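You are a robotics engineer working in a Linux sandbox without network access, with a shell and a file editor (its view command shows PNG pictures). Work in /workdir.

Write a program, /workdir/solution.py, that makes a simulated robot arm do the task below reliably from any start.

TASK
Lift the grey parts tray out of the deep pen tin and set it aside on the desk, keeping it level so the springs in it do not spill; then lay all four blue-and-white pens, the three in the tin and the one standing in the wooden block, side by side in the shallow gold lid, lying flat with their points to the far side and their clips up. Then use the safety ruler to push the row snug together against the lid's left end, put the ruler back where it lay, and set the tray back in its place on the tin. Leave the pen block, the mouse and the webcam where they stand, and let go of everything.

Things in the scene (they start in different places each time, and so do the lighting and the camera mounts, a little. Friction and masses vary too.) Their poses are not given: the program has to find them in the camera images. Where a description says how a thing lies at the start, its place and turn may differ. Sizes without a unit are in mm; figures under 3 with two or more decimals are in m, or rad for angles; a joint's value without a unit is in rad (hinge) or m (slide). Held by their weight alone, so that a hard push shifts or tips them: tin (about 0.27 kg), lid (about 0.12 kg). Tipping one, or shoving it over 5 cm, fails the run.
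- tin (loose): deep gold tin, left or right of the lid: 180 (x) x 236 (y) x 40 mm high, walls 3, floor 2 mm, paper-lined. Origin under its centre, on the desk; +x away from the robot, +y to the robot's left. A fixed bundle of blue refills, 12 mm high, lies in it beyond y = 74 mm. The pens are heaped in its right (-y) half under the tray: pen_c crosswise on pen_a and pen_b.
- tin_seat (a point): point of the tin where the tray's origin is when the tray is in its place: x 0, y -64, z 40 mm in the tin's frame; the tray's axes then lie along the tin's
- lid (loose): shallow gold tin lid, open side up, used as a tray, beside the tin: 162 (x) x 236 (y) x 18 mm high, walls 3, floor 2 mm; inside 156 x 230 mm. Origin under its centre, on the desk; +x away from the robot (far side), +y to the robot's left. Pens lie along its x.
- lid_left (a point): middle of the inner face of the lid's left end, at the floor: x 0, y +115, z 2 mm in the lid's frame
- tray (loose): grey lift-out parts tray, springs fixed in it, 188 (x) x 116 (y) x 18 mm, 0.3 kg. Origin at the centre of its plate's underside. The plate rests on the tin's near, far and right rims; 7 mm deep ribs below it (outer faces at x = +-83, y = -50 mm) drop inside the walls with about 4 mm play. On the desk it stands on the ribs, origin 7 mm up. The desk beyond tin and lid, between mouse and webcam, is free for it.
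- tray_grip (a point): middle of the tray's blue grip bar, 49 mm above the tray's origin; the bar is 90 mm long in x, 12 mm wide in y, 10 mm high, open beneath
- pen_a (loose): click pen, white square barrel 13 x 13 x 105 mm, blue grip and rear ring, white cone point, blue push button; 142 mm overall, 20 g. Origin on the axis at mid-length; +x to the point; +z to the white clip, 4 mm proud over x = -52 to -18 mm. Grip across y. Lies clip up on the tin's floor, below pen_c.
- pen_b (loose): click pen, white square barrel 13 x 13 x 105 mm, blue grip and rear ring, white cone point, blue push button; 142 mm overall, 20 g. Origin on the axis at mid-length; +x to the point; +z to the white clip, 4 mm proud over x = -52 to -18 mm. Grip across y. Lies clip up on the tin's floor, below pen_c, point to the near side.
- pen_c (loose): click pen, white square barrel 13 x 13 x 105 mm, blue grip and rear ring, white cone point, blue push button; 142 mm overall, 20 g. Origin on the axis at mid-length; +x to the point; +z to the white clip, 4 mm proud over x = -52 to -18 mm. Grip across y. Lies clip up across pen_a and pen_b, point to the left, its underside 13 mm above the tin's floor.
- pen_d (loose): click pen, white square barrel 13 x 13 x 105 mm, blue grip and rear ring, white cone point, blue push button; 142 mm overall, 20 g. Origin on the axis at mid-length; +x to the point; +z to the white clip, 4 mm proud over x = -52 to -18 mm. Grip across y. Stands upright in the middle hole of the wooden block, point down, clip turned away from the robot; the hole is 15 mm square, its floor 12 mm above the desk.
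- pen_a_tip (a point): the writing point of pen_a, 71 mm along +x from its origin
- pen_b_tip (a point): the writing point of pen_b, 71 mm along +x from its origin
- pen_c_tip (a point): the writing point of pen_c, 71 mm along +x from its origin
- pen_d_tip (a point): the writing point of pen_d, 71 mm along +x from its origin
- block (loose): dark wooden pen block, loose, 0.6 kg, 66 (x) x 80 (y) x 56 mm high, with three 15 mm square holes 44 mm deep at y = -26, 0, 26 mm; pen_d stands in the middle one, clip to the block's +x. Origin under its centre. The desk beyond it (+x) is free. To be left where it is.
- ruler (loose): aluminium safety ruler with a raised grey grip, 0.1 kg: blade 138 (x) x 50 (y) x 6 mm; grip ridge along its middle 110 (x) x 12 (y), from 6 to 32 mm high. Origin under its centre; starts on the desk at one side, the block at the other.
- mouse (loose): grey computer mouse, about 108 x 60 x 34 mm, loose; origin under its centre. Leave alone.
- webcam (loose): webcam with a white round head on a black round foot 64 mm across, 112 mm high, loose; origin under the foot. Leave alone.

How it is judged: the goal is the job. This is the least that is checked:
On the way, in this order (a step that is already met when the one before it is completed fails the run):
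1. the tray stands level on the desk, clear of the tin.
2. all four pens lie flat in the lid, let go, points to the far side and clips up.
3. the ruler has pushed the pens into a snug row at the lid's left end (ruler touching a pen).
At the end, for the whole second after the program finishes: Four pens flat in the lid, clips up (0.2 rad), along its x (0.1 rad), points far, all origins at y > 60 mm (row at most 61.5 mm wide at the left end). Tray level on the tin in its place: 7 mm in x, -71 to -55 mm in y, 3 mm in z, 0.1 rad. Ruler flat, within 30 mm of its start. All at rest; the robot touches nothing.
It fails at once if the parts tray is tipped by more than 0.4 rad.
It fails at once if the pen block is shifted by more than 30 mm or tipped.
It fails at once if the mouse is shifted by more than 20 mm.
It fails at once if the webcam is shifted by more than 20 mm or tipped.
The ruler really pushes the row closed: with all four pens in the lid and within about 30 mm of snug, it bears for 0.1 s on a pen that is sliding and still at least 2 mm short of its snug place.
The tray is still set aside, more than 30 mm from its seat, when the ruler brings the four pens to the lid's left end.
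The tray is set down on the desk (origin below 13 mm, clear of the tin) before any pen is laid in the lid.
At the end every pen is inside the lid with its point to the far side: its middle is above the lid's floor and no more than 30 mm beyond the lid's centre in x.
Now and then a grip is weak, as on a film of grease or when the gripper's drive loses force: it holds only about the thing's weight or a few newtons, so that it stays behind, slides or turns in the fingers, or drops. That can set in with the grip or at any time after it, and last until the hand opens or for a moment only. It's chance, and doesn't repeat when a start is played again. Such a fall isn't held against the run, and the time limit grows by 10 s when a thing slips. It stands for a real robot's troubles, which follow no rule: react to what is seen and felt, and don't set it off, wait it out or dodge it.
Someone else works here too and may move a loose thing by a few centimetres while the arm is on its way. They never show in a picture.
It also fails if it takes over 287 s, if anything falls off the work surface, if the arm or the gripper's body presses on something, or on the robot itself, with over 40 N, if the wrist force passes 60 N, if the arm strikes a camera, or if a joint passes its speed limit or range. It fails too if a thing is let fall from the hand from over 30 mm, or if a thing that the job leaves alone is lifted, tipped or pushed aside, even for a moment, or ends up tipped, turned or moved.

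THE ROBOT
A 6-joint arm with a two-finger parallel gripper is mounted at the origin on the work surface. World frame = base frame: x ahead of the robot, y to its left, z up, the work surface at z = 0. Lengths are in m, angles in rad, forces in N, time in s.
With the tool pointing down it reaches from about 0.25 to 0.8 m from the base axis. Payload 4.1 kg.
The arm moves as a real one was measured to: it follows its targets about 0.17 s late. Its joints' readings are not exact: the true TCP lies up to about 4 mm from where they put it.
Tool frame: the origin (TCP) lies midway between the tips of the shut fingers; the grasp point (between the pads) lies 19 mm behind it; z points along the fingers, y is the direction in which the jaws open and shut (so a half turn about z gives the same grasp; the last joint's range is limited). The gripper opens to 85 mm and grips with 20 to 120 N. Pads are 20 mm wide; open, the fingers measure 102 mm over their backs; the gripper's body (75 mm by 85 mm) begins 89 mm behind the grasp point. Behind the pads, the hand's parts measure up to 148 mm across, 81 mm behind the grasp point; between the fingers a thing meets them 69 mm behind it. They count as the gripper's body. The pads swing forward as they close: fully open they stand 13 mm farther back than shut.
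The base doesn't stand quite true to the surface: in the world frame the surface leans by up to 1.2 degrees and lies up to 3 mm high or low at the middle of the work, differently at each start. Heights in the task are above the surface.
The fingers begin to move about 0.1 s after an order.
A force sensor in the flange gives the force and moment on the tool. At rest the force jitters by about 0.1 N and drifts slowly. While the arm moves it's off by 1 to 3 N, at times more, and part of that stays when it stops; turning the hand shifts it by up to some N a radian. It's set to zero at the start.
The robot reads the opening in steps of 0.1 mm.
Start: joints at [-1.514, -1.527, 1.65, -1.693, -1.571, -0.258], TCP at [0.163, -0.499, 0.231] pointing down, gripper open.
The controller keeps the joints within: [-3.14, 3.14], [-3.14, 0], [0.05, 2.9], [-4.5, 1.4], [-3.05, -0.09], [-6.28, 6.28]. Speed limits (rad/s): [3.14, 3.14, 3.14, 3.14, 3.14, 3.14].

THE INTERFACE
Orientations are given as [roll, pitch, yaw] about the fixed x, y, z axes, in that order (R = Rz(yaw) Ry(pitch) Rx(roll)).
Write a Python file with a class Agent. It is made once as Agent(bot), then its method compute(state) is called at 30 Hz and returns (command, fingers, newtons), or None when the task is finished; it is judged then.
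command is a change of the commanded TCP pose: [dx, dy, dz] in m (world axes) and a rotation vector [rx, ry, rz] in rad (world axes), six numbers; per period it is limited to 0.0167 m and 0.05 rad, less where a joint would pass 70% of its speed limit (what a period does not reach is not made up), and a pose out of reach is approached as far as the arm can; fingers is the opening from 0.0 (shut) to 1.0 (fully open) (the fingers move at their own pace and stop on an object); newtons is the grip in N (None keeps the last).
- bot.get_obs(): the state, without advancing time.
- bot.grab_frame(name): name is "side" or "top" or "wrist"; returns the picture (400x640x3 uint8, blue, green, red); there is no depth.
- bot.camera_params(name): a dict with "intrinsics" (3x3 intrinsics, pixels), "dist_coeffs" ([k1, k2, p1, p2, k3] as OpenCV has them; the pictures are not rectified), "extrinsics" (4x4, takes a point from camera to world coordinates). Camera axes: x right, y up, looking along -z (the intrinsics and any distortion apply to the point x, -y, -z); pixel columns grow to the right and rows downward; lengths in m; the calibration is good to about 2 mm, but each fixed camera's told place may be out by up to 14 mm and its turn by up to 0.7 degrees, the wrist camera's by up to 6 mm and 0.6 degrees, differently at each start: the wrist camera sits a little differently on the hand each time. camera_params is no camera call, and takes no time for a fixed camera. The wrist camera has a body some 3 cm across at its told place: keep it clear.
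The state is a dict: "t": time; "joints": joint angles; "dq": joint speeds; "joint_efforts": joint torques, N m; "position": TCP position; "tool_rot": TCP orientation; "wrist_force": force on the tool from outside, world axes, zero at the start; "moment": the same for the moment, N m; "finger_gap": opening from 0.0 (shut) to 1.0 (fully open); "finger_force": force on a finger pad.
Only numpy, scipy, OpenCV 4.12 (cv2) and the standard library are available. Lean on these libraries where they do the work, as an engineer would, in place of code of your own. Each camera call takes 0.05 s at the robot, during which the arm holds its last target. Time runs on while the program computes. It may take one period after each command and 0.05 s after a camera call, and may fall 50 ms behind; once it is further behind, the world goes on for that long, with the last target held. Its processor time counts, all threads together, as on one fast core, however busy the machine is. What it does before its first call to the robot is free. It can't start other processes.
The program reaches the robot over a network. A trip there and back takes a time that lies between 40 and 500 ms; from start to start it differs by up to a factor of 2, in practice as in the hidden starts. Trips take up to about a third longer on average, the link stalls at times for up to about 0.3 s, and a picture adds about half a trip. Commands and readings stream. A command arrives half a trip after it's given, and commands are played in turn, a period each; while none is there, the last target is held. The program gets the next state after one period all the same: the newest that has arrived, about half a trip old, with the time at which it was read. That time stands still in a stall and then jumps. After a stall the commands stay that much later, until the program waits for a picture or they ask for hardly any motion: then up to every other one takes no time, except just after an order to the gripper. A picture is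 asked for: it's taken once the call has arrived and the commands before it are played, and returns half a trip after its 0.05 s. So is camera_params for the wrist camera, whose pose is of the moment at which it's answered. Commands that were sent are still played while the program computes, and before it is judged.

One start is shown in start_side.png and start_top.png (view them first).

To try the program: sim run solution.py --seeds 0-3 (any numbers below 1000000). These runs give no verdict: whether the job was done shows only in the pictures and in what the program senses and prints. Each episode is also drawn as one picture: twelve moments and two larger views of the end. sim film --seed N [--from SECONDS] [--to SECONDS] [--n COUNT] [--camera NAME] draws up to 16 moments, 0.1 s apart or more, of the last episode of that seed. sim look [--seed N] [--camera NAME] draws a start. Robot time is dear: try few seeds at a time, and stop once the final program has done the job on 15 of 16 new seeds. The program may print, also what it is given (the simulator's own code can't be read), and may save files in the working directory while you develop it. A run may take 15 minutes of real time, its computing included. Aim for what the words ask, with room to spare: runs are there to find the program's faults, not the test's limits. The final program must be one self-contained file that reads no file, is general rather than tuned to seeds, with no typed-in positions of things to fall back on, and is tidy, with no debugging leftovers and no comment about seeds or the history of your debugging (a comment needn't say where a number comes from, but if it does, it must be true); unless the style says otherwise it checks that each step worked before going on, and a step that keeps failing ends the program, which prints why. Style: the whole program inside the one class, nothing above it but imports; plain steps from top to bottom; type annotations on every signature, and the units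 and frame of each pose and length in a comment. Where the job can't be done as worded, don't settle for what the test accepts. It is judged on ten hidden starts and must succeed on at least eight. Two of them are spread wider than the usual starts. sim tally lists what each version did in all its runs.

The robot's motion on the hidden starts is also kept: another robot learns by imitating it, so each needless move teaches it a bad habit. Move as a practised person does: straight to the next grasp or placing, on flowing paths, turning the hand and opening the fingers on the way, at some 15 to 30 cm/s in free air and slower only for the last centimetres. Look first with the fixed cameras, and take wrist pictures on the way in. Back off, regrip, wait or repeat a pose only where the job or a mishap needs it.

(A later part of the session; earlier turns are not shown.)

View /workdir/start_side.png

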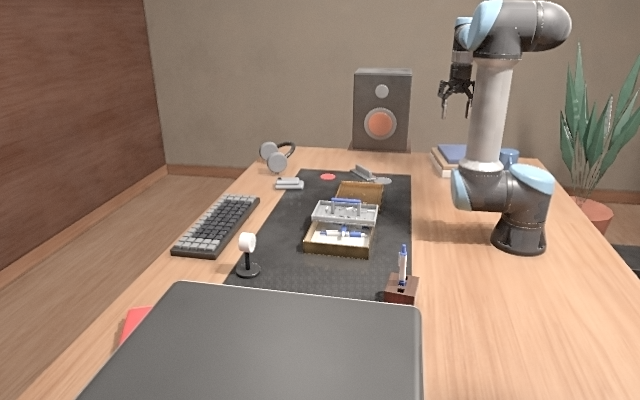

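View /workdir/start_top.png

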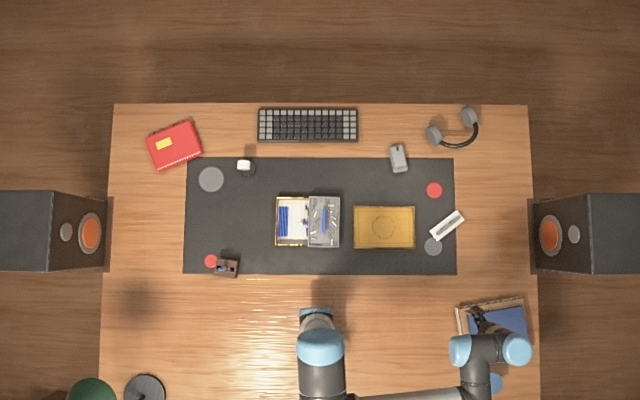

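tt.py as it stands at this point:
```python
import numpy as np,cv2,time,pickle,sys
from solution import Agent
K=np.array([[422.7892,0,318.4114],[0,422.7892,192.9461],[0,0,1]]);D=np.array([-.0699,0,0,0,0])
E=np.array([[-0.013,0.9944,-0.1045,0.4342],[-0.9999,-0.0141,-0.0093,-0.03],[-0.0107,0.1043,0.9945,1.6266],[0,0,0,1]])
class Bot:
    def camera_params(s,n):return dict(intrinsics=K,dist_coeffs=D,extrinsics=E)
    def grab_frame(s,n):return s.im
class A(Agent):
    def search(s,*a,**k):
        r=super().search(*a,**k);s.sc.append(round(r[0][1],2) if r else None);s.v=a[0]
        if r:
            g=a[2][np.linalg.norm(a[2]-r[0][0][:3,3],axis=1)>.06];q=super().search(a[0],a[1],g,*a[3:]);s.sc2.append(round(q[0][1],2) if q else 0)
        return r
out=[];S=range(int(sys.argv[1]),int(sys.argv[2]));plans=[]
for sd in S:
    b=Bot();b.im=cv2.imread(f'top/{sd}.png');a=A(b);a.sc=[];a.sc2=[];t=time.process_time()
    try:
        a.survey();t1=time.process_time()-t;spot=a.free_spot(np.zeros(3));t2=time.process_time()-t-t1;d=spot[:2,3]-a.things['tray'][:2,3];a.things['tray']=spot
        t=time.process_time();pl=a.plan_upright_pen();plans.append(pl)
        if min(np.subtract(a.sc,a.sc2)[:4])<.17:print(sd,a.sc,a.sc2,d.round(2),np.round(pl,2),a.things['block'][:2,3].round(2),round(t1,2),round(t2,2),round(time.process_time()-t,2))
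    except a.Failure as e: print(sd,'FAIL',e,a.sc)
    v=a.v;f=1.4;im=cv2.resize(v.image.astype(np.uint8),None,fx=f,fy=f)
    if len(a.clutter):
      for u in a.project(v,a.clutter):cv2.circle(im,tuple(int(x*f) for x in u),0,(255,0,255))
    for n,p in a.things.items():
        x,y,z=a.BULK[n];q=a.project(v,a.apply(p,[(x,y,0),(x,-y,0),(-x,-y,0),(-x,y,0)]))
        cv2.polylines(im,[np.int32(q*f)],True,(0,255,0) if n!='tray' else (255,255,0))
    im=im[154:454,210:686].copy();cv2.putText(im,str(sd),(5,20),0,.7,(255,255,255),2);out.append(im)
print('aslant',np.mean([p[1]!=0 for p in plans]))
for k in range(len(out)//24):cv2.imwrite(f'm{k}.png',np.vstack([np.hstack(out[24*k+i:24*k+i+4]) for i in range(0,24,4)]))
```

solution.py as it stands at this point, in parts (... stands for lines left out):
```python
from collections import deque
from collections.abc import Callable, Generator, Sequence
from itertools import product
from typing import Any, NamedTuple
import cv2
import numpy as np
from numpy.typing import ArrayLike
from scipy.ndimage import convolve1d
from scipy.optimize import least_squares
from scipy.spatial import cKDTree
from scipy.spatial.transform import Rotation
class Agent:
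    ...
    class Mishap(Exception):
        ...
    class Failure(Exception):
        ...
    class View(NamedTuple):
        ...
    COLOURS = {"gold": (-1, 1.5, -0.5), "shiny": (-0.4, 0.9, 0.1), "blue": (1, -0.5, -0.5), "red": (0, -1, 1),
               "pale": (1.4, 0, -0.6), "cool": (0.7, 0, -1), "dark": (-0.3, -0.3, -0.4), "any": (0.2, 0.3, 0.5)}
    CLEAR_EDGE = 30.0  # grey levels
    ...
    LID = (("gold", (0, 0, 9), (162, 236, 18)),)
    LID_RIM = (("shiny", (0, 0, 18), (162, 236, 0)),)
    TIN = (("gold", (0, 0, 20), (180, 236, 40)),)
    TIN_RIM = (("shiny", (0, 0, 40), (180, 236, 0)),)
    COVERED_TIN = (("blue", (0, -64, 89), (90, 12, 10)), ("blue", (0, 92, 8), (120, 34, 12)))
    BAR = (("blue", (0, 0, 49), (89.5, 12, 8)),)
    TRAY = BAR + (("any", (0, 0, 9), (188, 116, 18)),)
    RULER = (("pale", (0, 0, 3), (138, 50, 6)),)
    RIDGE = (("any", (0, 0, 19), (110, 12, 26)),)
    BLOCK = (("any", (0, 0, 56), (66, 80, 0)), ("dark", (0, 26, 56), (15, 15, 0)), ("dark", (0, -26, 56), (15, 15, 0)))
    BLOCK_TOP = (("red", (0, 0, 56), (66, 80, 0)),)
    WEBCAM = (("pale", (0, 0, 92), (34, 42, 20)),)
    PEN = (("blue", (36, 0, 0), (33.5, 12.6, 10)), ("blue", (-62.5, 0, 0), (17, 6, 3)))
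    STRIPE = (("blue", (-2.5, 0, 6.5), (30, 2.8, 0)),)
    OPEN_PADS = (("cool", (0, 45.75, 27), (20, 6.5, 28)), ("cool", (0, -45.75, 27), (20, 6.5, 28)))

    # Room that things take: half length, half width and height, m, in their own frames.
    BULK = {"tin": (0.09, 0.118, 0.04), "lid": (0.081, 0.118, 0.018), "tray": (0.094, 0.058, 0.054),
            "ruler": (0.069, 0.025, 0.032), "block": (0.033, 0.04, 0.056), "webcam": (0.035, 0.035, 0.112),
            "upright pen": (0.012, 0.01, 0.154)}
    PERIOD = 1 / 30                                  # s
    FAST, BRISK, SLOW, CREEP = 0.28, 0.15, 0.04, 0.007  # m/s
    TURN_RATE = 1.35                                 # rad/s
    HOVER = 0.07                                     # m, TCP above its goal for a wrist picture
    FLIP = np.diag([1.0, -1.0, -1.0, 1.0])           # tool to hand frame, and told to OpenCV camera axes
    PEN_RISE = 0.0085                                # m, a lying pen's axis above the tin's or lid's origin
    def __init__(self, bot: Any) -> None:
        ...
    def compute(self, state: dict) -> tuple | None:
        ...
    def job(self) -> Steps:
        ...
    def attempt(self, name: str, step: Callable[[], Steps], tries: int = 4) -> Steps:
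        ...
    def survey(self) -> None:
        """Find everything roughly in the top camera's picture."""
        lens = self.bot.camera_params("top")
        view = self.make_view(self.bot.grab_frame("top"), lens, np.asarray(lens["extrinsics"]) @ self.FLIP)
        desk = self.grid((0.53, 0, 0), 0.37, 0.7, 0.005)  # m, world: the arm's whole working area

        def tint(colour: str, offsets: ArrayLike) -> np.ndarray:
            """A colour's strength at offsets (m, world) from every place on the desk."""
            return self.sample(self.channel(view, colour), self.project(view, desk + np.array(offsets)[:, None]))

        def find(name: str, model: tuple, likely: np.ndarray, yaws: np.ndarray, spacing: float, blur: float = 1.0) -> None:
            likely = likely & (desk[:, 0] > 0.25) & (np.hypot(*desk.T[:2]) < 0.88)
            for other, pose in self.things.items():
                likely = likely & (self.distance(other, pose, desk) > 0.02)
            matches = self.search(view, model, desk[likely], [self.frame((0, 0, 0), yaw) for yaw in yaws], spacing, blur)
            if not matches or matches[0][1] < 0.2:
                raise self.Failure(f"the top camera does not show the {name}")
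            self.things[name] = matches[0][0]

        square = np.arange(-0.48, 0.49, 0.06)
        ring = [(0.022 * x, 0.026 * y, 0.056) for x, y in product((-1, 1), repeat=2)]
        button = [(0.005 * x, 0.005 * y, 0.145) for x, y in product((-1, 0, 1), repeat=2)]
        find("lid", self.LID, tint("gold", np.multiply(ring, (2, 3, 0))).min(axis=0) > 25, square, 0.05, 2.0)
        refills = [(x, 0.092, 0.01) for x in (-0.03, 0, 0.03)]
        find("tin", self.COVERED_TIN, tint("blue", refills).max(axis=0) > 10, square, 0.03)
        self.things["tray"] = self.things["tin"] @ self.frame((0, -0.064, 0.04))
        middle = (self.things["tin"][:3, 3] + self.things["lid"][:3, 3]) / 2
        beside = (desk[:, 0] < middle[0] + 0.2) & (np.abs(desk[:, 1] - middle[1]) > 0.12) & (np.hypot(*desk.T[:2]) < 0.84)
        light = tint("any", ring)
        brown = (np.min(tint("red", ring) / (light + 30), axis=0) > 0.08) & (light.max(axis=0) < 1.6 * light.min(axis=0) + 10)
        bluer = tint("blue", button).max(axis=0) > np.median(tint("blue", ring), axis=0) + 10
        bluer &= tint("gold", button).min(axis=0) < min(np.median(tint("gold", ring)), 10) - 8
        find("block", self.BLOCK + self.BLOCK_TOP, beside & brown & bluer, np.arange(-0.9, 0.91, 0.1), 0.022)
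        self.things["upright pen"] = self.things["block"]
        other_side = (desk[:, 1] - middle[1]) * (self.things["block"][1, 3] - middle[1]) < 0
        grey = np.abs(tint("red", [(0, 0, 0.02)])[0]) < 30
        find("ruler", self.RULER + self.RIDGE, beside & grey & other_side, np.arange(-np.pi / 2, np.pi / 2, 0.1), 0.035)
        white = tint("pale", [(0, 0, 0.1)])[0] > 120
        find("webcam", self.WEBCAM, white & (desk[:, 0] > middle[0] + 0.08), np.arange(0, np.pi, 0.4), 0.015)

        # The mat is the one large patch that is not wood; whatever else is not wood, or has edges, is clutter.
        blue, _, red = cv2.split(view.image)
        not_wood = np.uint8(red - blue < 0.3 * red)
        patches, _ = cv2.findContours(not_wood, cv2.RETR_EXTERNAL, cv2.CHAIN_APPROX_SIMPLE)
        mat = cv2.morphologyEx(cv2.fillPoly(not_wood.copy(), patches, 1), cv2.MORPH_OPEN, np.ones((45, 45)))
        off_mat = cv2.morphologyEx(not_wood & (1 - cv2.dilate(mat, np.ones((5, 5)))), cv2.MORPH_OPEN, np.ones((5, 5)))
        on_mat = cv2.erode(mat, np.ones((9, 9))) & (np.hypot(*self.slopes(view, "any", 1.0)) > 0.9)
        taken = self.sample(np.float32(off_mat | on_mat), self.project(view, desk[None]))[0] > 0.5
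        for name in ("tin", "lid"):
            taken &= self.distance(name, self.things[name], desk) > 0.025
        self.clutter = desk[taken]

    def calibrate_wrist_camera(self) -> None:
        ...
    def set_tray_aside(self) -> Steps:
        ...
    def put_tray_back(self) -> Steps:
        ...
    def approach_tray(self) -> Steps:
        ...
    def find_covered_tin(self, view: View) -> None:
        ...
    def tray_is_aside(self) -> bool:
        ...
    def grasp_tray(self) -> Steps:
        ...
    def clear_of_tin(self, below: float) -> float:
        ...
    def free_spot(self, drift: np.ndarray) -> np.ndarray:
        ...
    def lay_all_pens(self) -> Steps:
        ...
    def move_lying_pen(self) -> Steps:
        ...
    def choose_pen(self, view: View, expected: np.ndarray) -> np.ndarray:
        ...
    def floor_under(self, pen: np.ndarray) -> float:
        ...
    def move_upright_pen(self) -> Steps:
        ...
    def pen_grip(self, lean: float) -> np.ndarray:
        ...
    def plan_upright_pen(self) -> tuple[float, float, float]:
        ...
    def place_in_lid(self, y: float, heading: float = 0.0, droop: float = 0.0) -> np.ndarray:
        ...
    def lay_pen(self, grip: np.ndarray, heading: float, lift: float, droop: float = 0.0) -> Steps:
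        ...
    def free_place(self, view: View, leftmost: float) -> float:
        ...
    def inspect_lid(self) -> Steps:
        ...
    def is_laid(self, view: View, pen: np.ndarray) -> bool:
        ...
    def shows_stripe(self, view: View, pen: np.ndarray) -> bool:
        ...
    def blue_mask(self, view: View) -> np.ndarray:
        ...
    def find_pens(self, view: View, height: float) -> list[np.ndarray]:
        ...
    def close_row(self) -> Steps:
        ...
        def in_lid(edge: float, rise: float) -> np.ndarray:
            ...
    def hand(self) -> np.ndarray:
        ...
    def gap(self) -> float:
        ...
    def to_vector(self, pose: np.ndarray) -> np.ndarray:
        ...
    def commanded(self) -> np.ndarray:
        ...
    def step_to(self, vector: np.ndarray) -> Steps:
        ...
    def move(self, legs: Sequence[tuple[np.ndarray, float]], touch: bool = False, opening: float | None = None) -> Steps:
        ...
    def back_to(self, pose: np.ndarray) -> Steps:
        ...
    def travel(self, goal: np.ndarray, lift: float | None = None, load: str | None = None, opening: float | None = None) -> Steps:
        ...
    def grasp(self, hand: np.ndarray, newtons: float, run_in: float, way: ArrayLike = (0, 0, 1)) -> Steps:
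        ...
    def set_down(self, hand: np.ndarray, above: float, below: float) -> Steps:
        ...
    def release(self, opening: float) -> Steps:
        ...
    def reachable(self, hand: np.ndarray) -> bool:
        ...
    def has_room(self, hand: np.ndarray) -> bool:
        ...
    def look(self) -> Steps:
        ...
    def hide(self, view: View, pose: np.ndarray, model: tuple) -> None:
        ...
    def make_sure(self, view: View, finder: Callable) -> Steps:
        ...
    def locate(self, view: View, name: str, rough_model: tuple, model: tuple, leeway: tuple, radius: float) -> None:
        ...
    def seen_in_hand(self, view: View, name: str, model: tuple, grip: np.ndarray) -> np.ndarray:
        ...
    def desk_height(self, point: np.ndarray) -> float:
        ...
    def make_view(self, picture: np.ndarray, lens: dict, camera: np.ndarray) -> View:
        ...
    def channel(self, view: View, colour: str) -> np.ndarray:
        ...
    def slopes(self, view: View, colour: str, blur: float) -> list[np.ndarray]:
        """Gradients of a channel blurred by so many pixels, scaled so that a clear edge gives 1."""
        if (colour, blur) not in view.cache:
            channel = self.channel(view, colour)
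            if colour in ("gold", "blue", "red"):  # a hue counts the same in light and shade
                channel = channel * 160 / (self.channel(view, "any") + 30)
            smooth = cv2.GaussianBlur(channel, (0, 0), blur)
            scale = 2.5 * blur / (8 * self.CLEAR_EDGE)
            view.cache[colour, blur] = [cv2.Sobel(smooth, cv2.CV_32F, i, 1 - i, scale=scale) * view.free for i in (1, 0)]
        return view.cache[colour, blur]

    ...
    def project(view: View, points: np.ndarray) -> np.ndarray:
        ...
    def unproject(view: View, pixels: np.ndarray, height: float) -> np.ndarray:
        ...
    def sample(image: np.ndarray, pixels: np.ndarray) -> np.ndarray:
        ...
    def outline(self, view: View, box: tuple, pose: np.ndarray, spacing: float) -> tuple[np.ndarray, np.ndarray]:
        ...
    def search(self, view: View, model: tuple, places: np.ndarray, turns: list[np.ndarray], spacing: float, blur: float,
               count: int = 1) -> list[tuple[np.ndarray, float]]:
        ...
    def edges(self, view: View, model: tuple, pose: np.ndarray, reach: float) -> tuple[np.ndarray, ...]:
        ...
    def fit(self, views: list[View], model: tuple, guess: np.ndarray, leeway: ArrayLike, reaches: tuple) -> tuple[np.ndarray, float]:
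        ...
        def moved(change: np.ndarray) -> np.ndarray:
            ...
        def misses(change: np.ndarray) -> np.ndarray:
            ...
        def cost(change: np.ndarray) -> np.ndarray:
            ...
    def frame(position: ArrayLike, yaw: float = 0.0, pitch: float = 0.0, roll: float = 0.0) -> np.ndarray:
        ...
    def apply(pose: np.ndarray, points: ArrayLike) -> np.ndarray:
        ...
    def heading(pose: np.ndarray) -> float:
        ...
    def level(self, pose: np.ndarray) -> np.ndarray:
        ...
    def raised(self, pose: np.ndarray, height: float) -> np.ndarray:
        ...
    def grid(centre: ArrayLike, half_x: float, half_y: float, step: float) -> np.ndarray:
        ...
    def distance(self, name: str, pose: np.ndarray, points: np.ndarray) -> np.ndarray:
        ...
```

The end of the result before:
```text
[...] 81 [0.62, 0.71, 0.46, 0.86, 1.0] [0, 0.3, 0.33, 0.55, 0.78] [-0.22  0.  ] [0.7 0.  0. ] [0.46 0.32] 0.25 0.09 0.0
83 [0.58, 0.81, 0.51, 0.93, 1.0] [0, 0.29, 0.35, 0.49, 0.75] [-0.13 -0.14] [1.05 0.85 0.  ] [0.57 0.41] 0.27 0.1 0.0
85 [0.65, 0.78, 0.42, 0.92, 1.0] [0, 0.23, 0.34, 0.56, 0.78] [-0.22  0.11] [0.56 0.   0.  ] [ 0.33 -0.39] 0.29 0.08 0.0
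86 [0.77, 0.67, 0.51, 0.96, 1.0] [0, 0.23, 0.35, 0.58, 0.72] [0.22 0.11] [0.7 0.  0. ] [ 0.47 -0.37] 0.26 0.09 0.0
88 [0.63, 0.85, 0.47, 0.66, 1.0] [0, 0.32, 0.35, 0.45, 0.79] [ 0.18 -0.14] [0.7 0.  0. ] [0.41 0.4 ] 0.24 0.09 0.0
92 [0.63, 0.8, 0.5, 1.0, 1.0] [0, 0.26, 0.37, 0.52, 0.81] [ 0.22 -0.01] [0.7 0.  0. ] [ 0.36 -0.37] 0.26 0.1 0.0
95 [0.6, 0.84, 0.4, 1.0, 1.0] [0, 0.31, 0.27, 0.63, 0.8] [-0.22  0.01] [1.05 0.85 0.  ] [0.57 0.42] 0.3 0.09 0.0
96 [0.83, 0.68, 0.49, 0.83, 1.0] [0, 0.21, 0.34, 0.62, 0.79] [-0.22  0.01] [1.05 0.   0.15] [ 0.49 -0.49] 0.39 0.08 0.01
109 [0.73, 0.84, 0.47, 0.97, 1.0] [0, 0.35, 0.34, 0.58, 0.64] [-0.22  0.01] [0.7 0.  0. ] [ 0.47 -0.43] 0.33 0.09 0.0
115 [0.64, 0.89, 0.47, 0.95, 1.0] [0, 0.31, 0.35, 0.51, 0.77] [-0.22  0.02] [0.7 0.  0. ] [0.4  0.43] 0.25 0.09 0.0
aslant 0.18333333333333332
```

```bash
cd /workdir; python3 -c "
import cv2,numpy as np
ims=[cv2.resize(cv2.imread(f'top/{s}.png')[150:320,160:480],None,fx=2,fy=2,interpolation=cv2.INTER_CUBIC) for s in (19,20,31,13,41,71,51,76,95,85,34,49)]
cv2.imwrite('m.png',np.vstack([np.hstack(ims[i:i+3]) for i in (0,3,6,9)]))"
```

View /workdir/m.png

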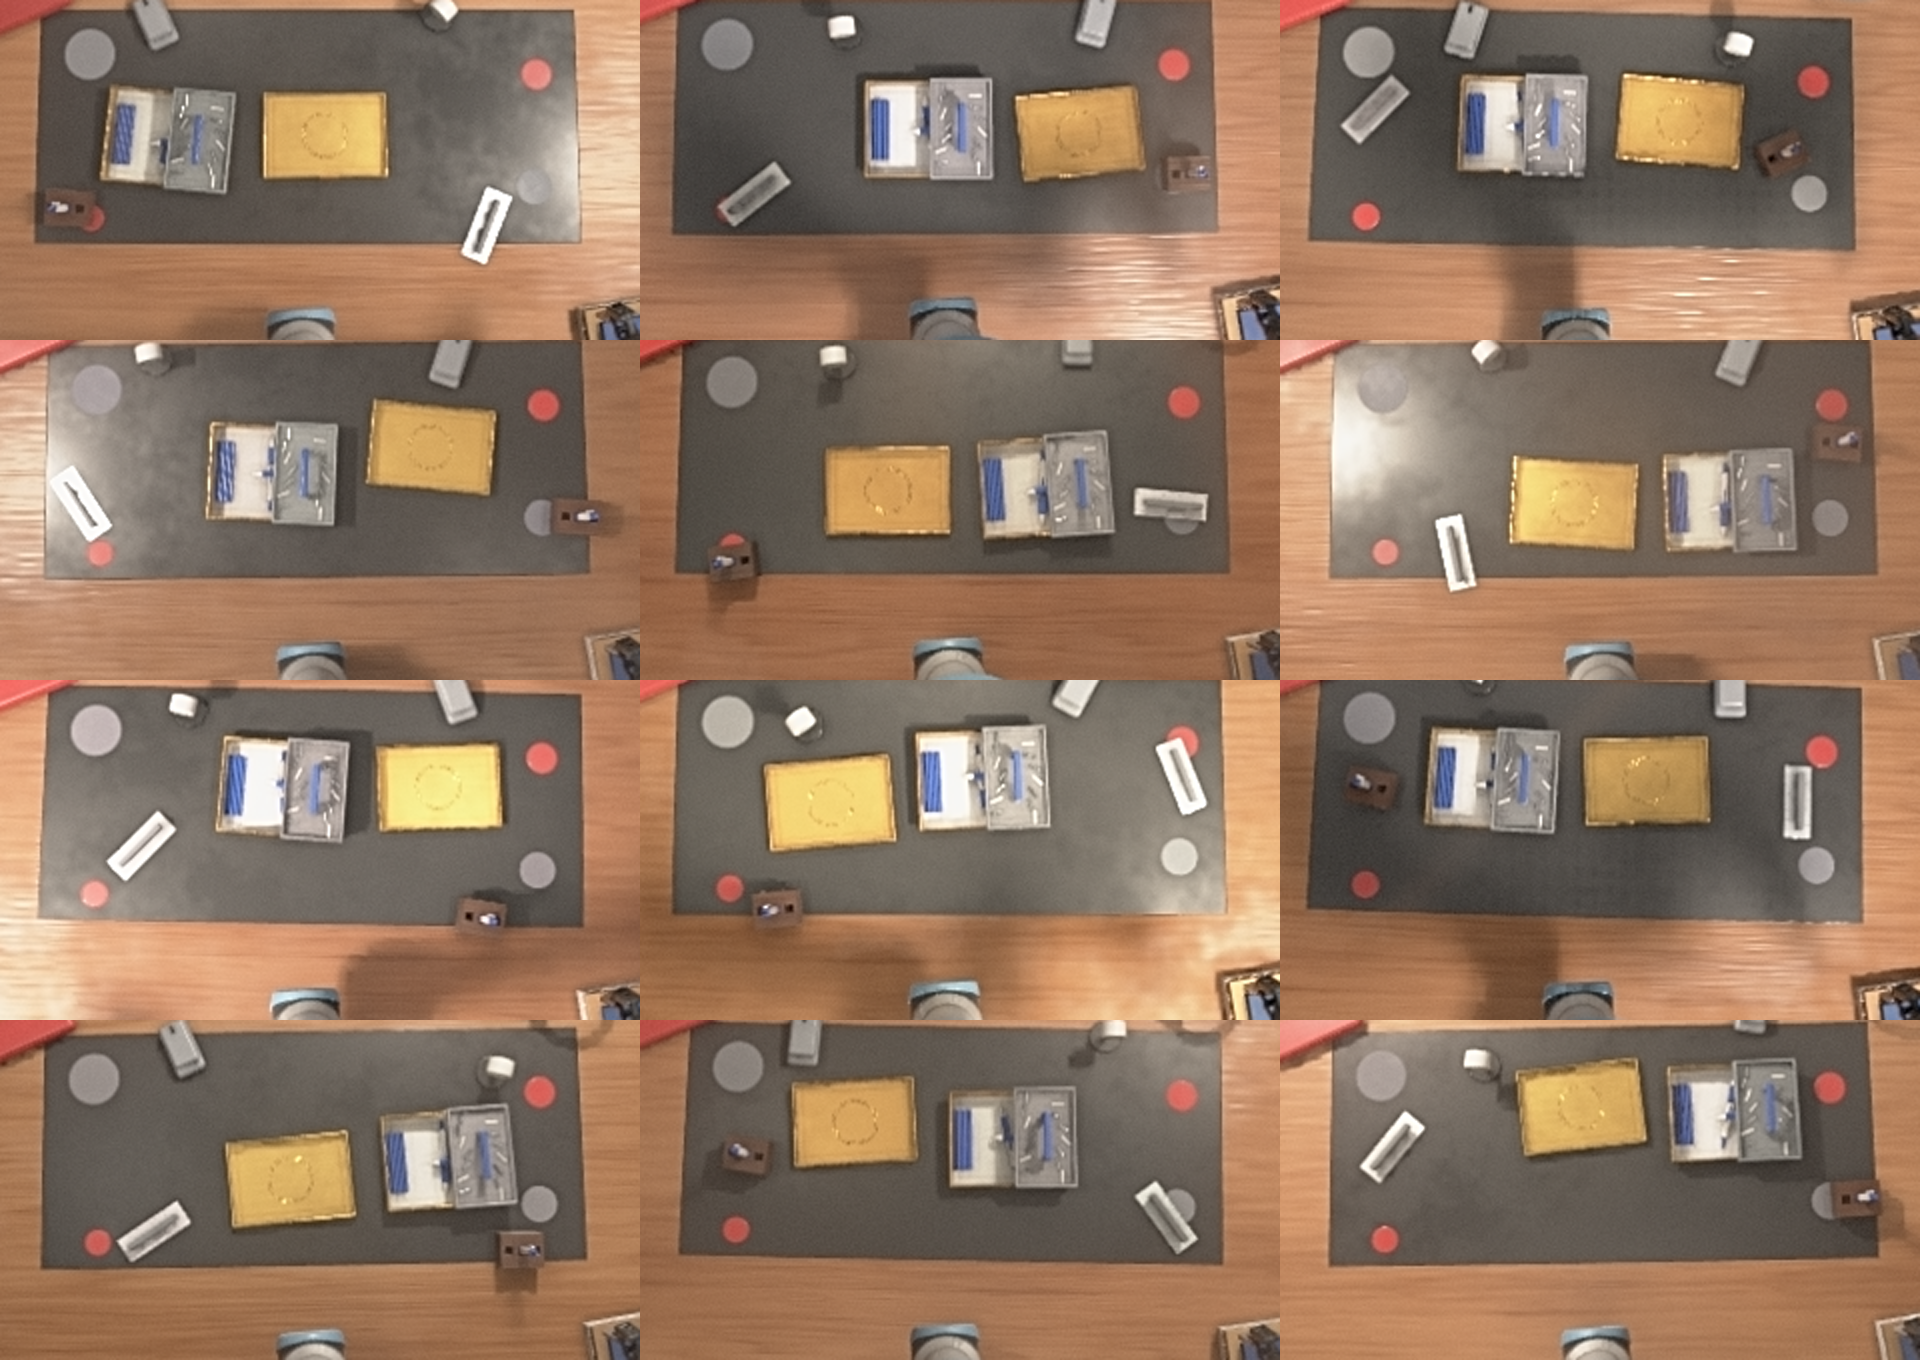

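```bash
cd /workdir; python3 - <<'E'
s=open('solution.py').read()
def rep(a,b,n=1):
    global s
    assert s.count(a)>=1,a
    s=s.replace(a,b)
i=s.index('        light = tint("any", ring)');j=s.index('        self.things["upright pen"] = self.things["block"]')
s=s[:i]+'''        # The upright pen is a small pale streak with the block's brown top all round it.
        streak = tint("pale", [(0, 0, z) for z in (0.09, 0.11, 0.13)]).mean(axis=0) - tint("pale", ring).max(axis=0)
        light = tint("any", ring) + 30
        brown = np.min(tint("red", ring) / light, axis=0) > 0.07
        pen = desk[np.argmax(streak / light.max(axis=0) * (beside & brown))]
        self.dbg = (streak / light.max(axis=0) * (beside & brown), desk)
        find("block", self.BLOCK, np.linalg.norm(desk - pen, axis=1) < 0.013, np.arange(-0.9, 0.91, 0.1), 0.012)
'''+s[j:]
rep('''        button = [(0.005 * x, 0.005 * y, 0.145) for x, y in product((-1, 0, 1), repeat=2)]
''','')
rep('''    BLOCK_TOP = (("red", (0, 0, 56), (66, 80, 0)),)
''','')
rep('("gold", "blue", "red")','("gold", "blue")')
rep('''ring = [(0.022 * x, 0.026 * y, 0.056)''','''ring = [(0.021 * x, 0.024 * y, 0.056)''')
rep('''            likely = likely & (desk[:, 0] > 0.25) & (np.hypot(*desk.T[:2]) < 0.88)
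''','')
rep('desk = self.grid((0.53, 0, 0), 0.37, 0.7, 0.005)','desk = self.grid((0.53, 0, 0), 0.37, 0.7, 0.005)')
rep('''beside = (desk[:, 0] < middle[0] + 0.2) & (np.abs(desk[:, 1] - middle[1]) > 0.12) & (np.hypot(*desk.T[:2]) < 0.84)''',
'''reached = np.hypot(*desk.T[:2]) < 0.84
        beside = reached & (desk[:, 0] > 0.25) & (desk[:, 0] < middle[0] + 0.2) & (np.abs(desk[:, 1] - middle[1]) > 0.12)
        for name in ("tin", "lid"):
            beside &= self.distance(name, self.things[name], desk) > 0.02''')
rep('white & (desk','white & reached & (desk')
rep('''tint("blue", refills).max(axis=0) > 10''','''(tint("blue", refills).max(axis=0) > 10) & (desk[:, 0] > 0.25)''')
open('solution.py','w').write(s)
s=open('tt.py').read()
rep("if min(np.subtract(a.sc,a.sc2)[:4])<.17:print(sd,","sc,dk=a.dbg;k=sc.argmax();m=(round(sc[k],2),round(sc[np.linalg.norm(dk-dk[k],axis=1)>.06].max(),2))\n        if m[0]-m[1]<.4 or min(np.subtract(a.sc,a.sc2)[[0,1,3]])<.2:print(sd,m,")
open('tt.py','w').write(s)
E
OMP_NUM_THREADS=1 python3 tt.py 0 120 | sed 's/np.float32//g'
```

```text
0 ((0.28), (0.25)) [0.84, 0.86, 0.61, 0.97, 1.0] [0.3, 0.33, 0, 0.54, 0.81] [0.22 0.08] [0.7 0.  0. ] [0.45 0.46] 0.25 0.09 0.0
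1 ((0.36), (0.11)) [0.57, 0.88, 0.76, 0.9, 1.0] [0, 0.32, 0, 0.51, 0.79] [-0.21 -0.03] [0.77 0.   0.  ] [0.51 0.44] 0.34 0.09 0.0
2 ((0.15), (0.12)) [0.8, 0.79, 0.72, 0.9, 0.99] [0.31, 0.3, 0, 0.61, 0.69] [0.21 0.02] [ 1.19 -0.85  0.15] [0.6  0.42] 0.23 0.1 0.01
5 ((0.38), (0.13)) [0.66, 0.8, 0.67, 0.95, 1.0] [0, 0.31, 0, 0.6, 0.68] [ 0.22 -0.01] [0.98 0.85 0.  ] [0.55 0.32] 0.22 0.09 0.0
6 ((0.44), (0.1)) [0.58, 0.76, 0.86, 0.95, 1.0] [0.07, 0.29, 0, 0.56, 0.73] [-0.22 -0.01] [0.91 0.   0.  ] [0.45 0.47] 0.27 0.1 0.0
8 ((0.41), (0.09)) [0.72, 0.78, 0.64, 0.9, 1.0] [0.08, 0.24, 0, 0.54, 0.79] [0.22 0.06] [0.63 0.   0.  ] [0.37 0.37] 0.2 0.09 0.0
10 ((0.33), (0.09)) [0.82, 0.8, 0.62, 0.94, 1.0] [0.27, 0.3, 0, 0.6, 0.72] [-0.21  0.03] [0.7 0.  0. ] [0.46 0.44] 0.23 0.1 0.0
12 ((0.23), (0.08)) [0.62, 0.79, 0.7, 0.96, 1.0] [0, 0.29, 0, 0.57, 0.8] [-0.21  0.03] [0.7 0.  0. ] [ 0.34 -0.37] 0.21 0.09 0.0
14 ((0.46), (0.09)) [0.86, 0.82, 0.55, 0.88, 1.0] [0.29, 0.36, 0, 0.53, 0] [-0.22 -0.01] [1.05 0.85 0.  ] [0.58 0.45] 0.2 0.08 0.01
15 FAIL the arm cannot reach both the upright pen and the lid [0.73, 0.77, 0.46, 0.41, 0.38]
16 ((0.21), (0.09)) [0.85, 0.85, 0.67, 0.75, 1.0] [0, 0.33, 0, 0.59, 0.65] [-0.22  0.05] [0.7 0.  0. ] [ 0.43 -0.49] 0.22 0.09 0.0
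20 ((0.27), (0.12)) [0.52, 0.82, 0.36, 0.92, 1.0] [0, 0.32, 0, 0.48, 0.79] [ 0.19 -0.13] [0.7 0.  0. ] [ 0.43 -0.45] 0.26 0.09 0.0
21 ((0.7), (0.53)) [0.73, 0.75, 0.6, 0.98, 1.0] [0.27, 0.27, 0, 0.44, 0.33] [-0.21  0.03] [0.7 0.  0. ] [ 0.38 -0.41] 0.22 0.09 0.0
23 ((0.42), (0.07)) [0.65, 0.86, 0.78, 0.89, 0.91] [0, 0.33, 0, 0.54, 0.75] [-0.21  0.03] [0.98 0.85 0.  ] [ 0.47 -0.44] 0.21 0.08 0.0
24 ((0.26), (0.14)) [0.54, 0.71, 0.69, 0.78, 1.0] [0, 0.31, 0, 0.56, 0.75] [-0.22  0.  ] [0.7 0.  0. ] [0.51 0.29] 0.21 0.09 0.0
27 ((0.45), (0.09)) [0.65, 0.85, 0.69, 0.92, 0.98] [0, 0.32, 0, 0.58, 0.81] [-0.22 -0.01] [0.7 0.  0. ] [ 0.42 -0.46] 0.2 0.09 0.0
29 ((0.25), (0.12)) [0.76, 0.86, 0.9, 0.88, 1.0] [0.27, 0.3, 0, 0.41, 0.84] [ 0.03 -0.15] [0.7 0.  0. ] [0.44 0.46] 0.27 0.1 0.0
31 ((0.46), (0.2)) [0.56, 0.86, 0.38, 0.88, 1.0] [0, 0.34, 0, 0.63, 0.72] [-0.22  0.  ] [0.7 0.  0. ] [ 0.47 -0.36] 0.26 0.1 0.0
33 ((0.29), (0.1)) [0.76, 0.8, 0.74, 0.99, 1.0] [0.17, 0.29, 0, 0.47, 0.76] [ 0.22 -0.18] [0.7 0.  0. ] [0.46 0.45] 0.25 0.1 0.0
34 ((0.66), (0.38)) [0.51, 0.81, 0.44, 0.94, 0.89] [0, 0.29, 0, 0.46, 0.38] [-0.22  0.  ] [0.7 0.  0. ] [0.52 0.38] 0.22 0.08 0.0
35 ((1.05), (0.65)) [0.59, 0.82, 0.52, 0.91, 0.73] [0, 0.32, 0, 0.55, 0.69] [-0.21 -0.03] [1.26 0.85 0.15] [0.73 0.25] 0.2 0.09 0.01
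39 ((0.24), (0.08)) [0.74, 0.77, 0.62, 0.85, 0.77] [0, 0.32, 0, 0.43, 0.57] [ 0.2  -0.01] [0.7 0.  0. ] [ 0.49 -0.38] 0.26 0.1 0.0
40 ((0.95), (0.92)) [0.71, 0.72, 0.32, 0.83, 0.78] [0, 0.3, 0, 0.59, 0.76] [-0.21  0.06] [1.33 0.85 0.15] [ 0.68 -0.32] 0.31 0.1 0.01
41 ((0.56), (0.32)) [0.44, 0.84, 0.46, 0.89, 0.99] [0, 0.29, 0, 0.51, 0.82] [0.21 0.12] [0.7 0.  0. ] [0.35 0.4 ] 0.21 0.1 0.0
42 ((0.41), (0.07)) [0.58, 0.84, 0.76, 0.93, 1.0] [0, 0.28, 0, 0.45, 0.77] [-0.22  0.  ] [0.7 0.  0. ] [ 0.48 -0.33] 0.2 0.09 0.0
43 ((0.19), (0.11)) [0.77, 0.86, 0.86, 0.93, 1.0] [0.24, 0.27, 0, 0.5, 0.74] [0.22 0.11] [0.77 0.   0.  ] [0.51 0.44] 0.21 0.1 0.0
44 ((0.34), (0.12)) [0.77, 0.81, 0.75, 0.72, 1.0] [0.29, 0.28, 0, 0.47, 0.75] [ 0.01 -0.14] [0.7 0.  0. ] [0.34 0.32] 0.25 0.11 0.0
45 ((0.45), (0.11)) [0.59, 0.83, 0.56, 0.94, 1.0] [0.13, 0.25, 0, 0.6, 0.56] [-0.22 -0.  ] [0.77 0.   0.  ] [ 0.38 -0.48] 0.23 0.08 0.0
46 ((0.47), (0.29)) [0.67, 0.87, 0.88, 0.96, 1.0] [0.17, 0.32, 0, 0.63, 0.68] [-0.22  0.  ] [0.7 0.  0. ] [0.4  0.33] 0.23 0.11 0.0
50 ((0.38), (0.11)) [0.57, 0.88, 0.78, 0.96, 1.0] [0, 0.29, 0, 0.51, 0.72] [0.21 0.27] [0.7 0.  0. ] [ 0.41 -0.27] 0.19 0.09 0.0
52 FAIL the arm cannot reach both the upright pen and the lid [0.69, 0.82, 0.42, 0.5, 0.49]
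53 ((0.18), (0.1)) [0.8, 0.78, 0.45, 0.89, 1.0] [0.26, 0.32, 0, 0.59, 0.6] [-0.21 -0.03] [0.7 0.  0. ] [ 0.46 -0.46] 0.22 0.08 0.0
54 FAIL the arm cannot reach both the upright pen and the lid [0.54, 0.81, 0.39, 0.66, 0.49]
55 ((0.38), (0.09)) [0.76, 0.85, 0.76, 0.99, 1.0] [0, 0.33, 0, 0.51, 0.49] [-0.22  0.01] [0.7 0.  0. ] [0.45 0.37] 0.27 0.08 0.0
57 ((0.13), (0.1)) [0.65, 0.78, 0.91, 0.98, 1.0] [0, 0.32, 0, 0.56, 0.79] [-0.22  0.01] [0.7 0.  0. ] [0.38 0.26] 0.3 0.1 0.0
58 FAIL the top camera does not show the webcam [0.62, 0.76, 0.46, 0.63, None]
60 ((0.11), (0.09)) [0.83, 0.75, 0.69, 0.95, 1.0] [0, 0.29, 0, 0.45, 0.78] [ 0.16 -0.13] [0.7 0.  0. ] [ 0.5  -0.39] 0.19 0.09 0.0
63 FAIL the arm cannot reach both the upright pen and the lid [0.57, 0.79, 0.46, 0.62, 0.43]
67 FAIL the arm cannot reach both the upright pen and the lid [0.65, 0.84, 0.43, 0.56, 0.47]
69 ((0.13), (0.1)) [0.56, 0.74, 0.73, 0.72, 1.0] [0, 0.25, 0, 0.39, 0.23] [-0.22  0.  ] [1.05 0.85 0.  ] [ 0.51 -0.42] 0.18 0.08 0.0
70 ((0.24), (0.08)) [0.75, 0.75, 0.68, 0.9, 1.0] [0, 0.27, 0, 0.53, 0.8] [0.21 0.13] [0.7 0.  0. ] [ 0.46 -0.36] 0.17 0.08 0.0
75 ((0.57), (0.21)) [0.69, 0.82, 0.82, 0.95, 1.0] [0, 0.33, 0, 0.49, 0.74] [0.22 0.18] [1.12 0.85 0.  ] [ 0.5  -0.48] 0.17 0.07 0.0
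77 ((0.08), (0.08)) [0.64, 0.76, 0.58, 0.85, 1.0] [0, 0.33, 0, 0.52, 0.51] [-0.21  0.08] [0.7 0.  0. ] [0.49 0.46] 0.17 0.09 0.0
78 ((0.27), (0.1)) [0.55, 0.85, 0.76, 0.81, 1.0] [0, 0.34, 0, 0.5, 0.79] [-0.22 -0.01] [0.7 0.  0. ] [0.36 0.36] 0.18 0.09 0.0
79 ((0.6), (0.48)) [0.48, 0.79, 0.4, 0.89, 0.81] [0, 0.32, 0, 0.54, 0] [-0.21  0.03] [1.26 0.85 0.15] [0.74 0.25] 0.25 0.09 0.01
81 FAIL the top camera does not show the webcam [0.62, 0.71, 0.39, 0.59, None]
82 ((0.39), (0.08)) [0.68, 0.85, 0.54, 0.79, 1.0] [0, 0.35, 0, 0.52, 0.81] [-0.22 -0.01] [0.91 0.   0.  ] [ 0.56 -0.41] 0.19 0.09 0.0
83 ((0.3), (0.1)) [0.58, 0.81, 0.72, 0.93, 1.0] [0, 0.29, 0, 0.49, 0.75] [-0.13 -0.14] [0.98 0.85 0.  ] [0.57 0.4 ] 0.2 0.09 0.0
84 ((0.75), (0.57)) [0.7, 0.8, 0.7, 0.95, 0.99] [0, 0.33, 0, 0.53, 0.41] [-0.22  0.07] [0.7 0.  0. ] [0.46 0.28] 0.2 0.08 0.0
85 ((0.38), (0.11)) [0.65, 0.78, 0.62, 0.92, 1.0] [0, 0.23, 0, 0.56, 0.78] [-0.22  0.11] [0.56 0.   0.  ] [ 0.33 -0.39] 0.22 0.09 0.0
86 ((0.66), (0.4)) [0.77, 0.67, 0.58, 0.96, 1.0] [0, 0.23, 0, 0.58, 0.72] [0.22 0.11] [0.7 0.  0. ] [ 0.47 -0.37] 0.18 0.08 0.0
87 ((0.3), (0.15)) [0.69, 0.81, 0.71, 0.94, 1.0] [0.07, 0.32, 0, 0.6, 0.79] [0.2 0. ] [0.7 0.  0. ] [0.46 0.34] 0.19 0.1 0.0
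88 ((0.5), (0.12)) [0.63, 0.85, 0.62, 0.66, 0.81] [0.18, 0.32, 0, 0.45, 0.79] [ 0.18 -0.14] [0.7 0.  0. ] [0.41 0.4 ] 0.19 0.1 0.0
89 ((0.21), (0.12)) [0.59, 0.77, 0.58, 0.92, 1.0] [0.15, 0.27, 0, 0.53, 0.78] [-0.21  0.03] [0.7 0.  0. ] [0.43 0.42] 0.29 0.1 0.0
90 FAIL the arm cannot reach both the upright pen and the lid [0.59, 0.74, 0.43, 0.73, 0.76]
91 ((0.22), (0.12)) [0.57, 0.86, 0.54, 1.0, 1.0] [0, 0.31, 0, 0.62, 0.54] [-0.21  0.08] [1.12 0.85 0.15] [0.56 0.4 ] 0.19 0.09 0.01
93 ((0.2), (0.1)) [0.65, 0.77, 0.72, 0.92, 1.0] [0, 0.26, 0, 0.51, 0.79] [ 0.22 -0.01] [0.7 0.  0. ] [0.48 0.39] 0.2 0.09 0.0
94 ((0.29), (0.13)) [0.75, 0.83, 0.73, 0.89, 1.0] [0.18, 0.28, 0, 0.63, 0.72] [0.22 0.08] [0.7 0.  0. ] [0.51 0.45] 0.19 0.08 0.0
97 FAIL the arm cannot reach both the upright pen and the lid [0.67, 0.83, 0.46, 0.87, 0.75]
98 FAIL the arm cannot reach both the upright pen and the lid [0.84, 0.67, 0.45, 0.52, 0.35]
99 ((0.79), (0.67)) [0.67, 0.76, 0.54, 0.95, 1.0] [0, 0.33, 0, 0.57, 0.79] [-0.21 -0.03] [0.7 0.  0. ] [ 0.34 -0.41] 0.28 0.08 0.0
100 ((0.43), (0.39)) [0.92, 0.77, 0.54, 0.39, 1.0] [0, 0.24, 0, 0.38, 0.84] [-0.21  0.03] [0.77 0.   0.  ] [ 0.48 -0.4 ] 0.22 0.08 0.0
101 ((0.36), (0.1)) [0.84, 0.9, 0.73, 0.84, 1.0] [0.21, 0.36, 0, 0.63, 0.72] [-0.22  0.17] [1.19 0.   0.3 ] [ 0.54 -0.49] 0.29 0.1 0.01
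102 ((0.16), (0.09)) [0.74, 0.74, 0.59, 0.91, 0.7] [0, 0.26, 0, 0.58, 0.64] [-0.22  0.01] [1.05 0.   0.15] [ 0.52 -0.41] 0.29 0.07 0.01
103 ((0.45), (0.12)) [0.63, 0.85, 0.59, 0.93, 1.0] [0, 0.36, 0, 0.55, 0.43] [-0.21 -0.03] [0.7 0.  0. ] [ 0.46 -0.44] 0.29 0.1 0.0
105 ((0.39), (0.13)) [0.81, 0.87, 0.71, 0.84, 1.0] [0.26, 0.3, 0, 0.46, 0.82] [-0.22  0.01] [0.77 0.   0.  ] [0.52 0.31] 0.18 0.08 0.0
106 ((0.27), (0.19)) [0.66, 0.79, 0.78, 1.0, 1.0] [0, 0.41, 0, 0.59, 0.82] [-0.22  0.  ] [0.7 0.  0. ] [0.5  0.32] 0.19 0.09 0.0
109 ((0.3), (0.11)) [0.73, 0.84, 0.61, 0.97, 1.0] [0, 0.35, 0, 0.58, 0.64] [-0.22  0.01] [0.7 0.  0. ] [ 0.47 -0.43] 0.27 0.09 0.0
113 ((0.3), (0.06)) [0.6, 0.78, 0.69, 0.83, 1.0] [0, 0.27, 0, 0.5, 0.8] [-0.22  0.06] [0.7 0.  0. ] [ 0.4  -0.41] 0.27 0.07 0.0
114 ((0.39), (0.1)) [0.59, 0.87, 0.91, 0.86, 1.0] [0.25, 0.33, 0, 0.6, 0.75] [-0.22  0.  ] [0.7 0.  0. ] [0.41 0.31] 0.17 0.08 0.0
116 FAIL the arm cannot reach both the upright pen and the lid [0.65, 0.84, 0.46, 0.64, 0.49]
aslant 0.2018348623853211
```

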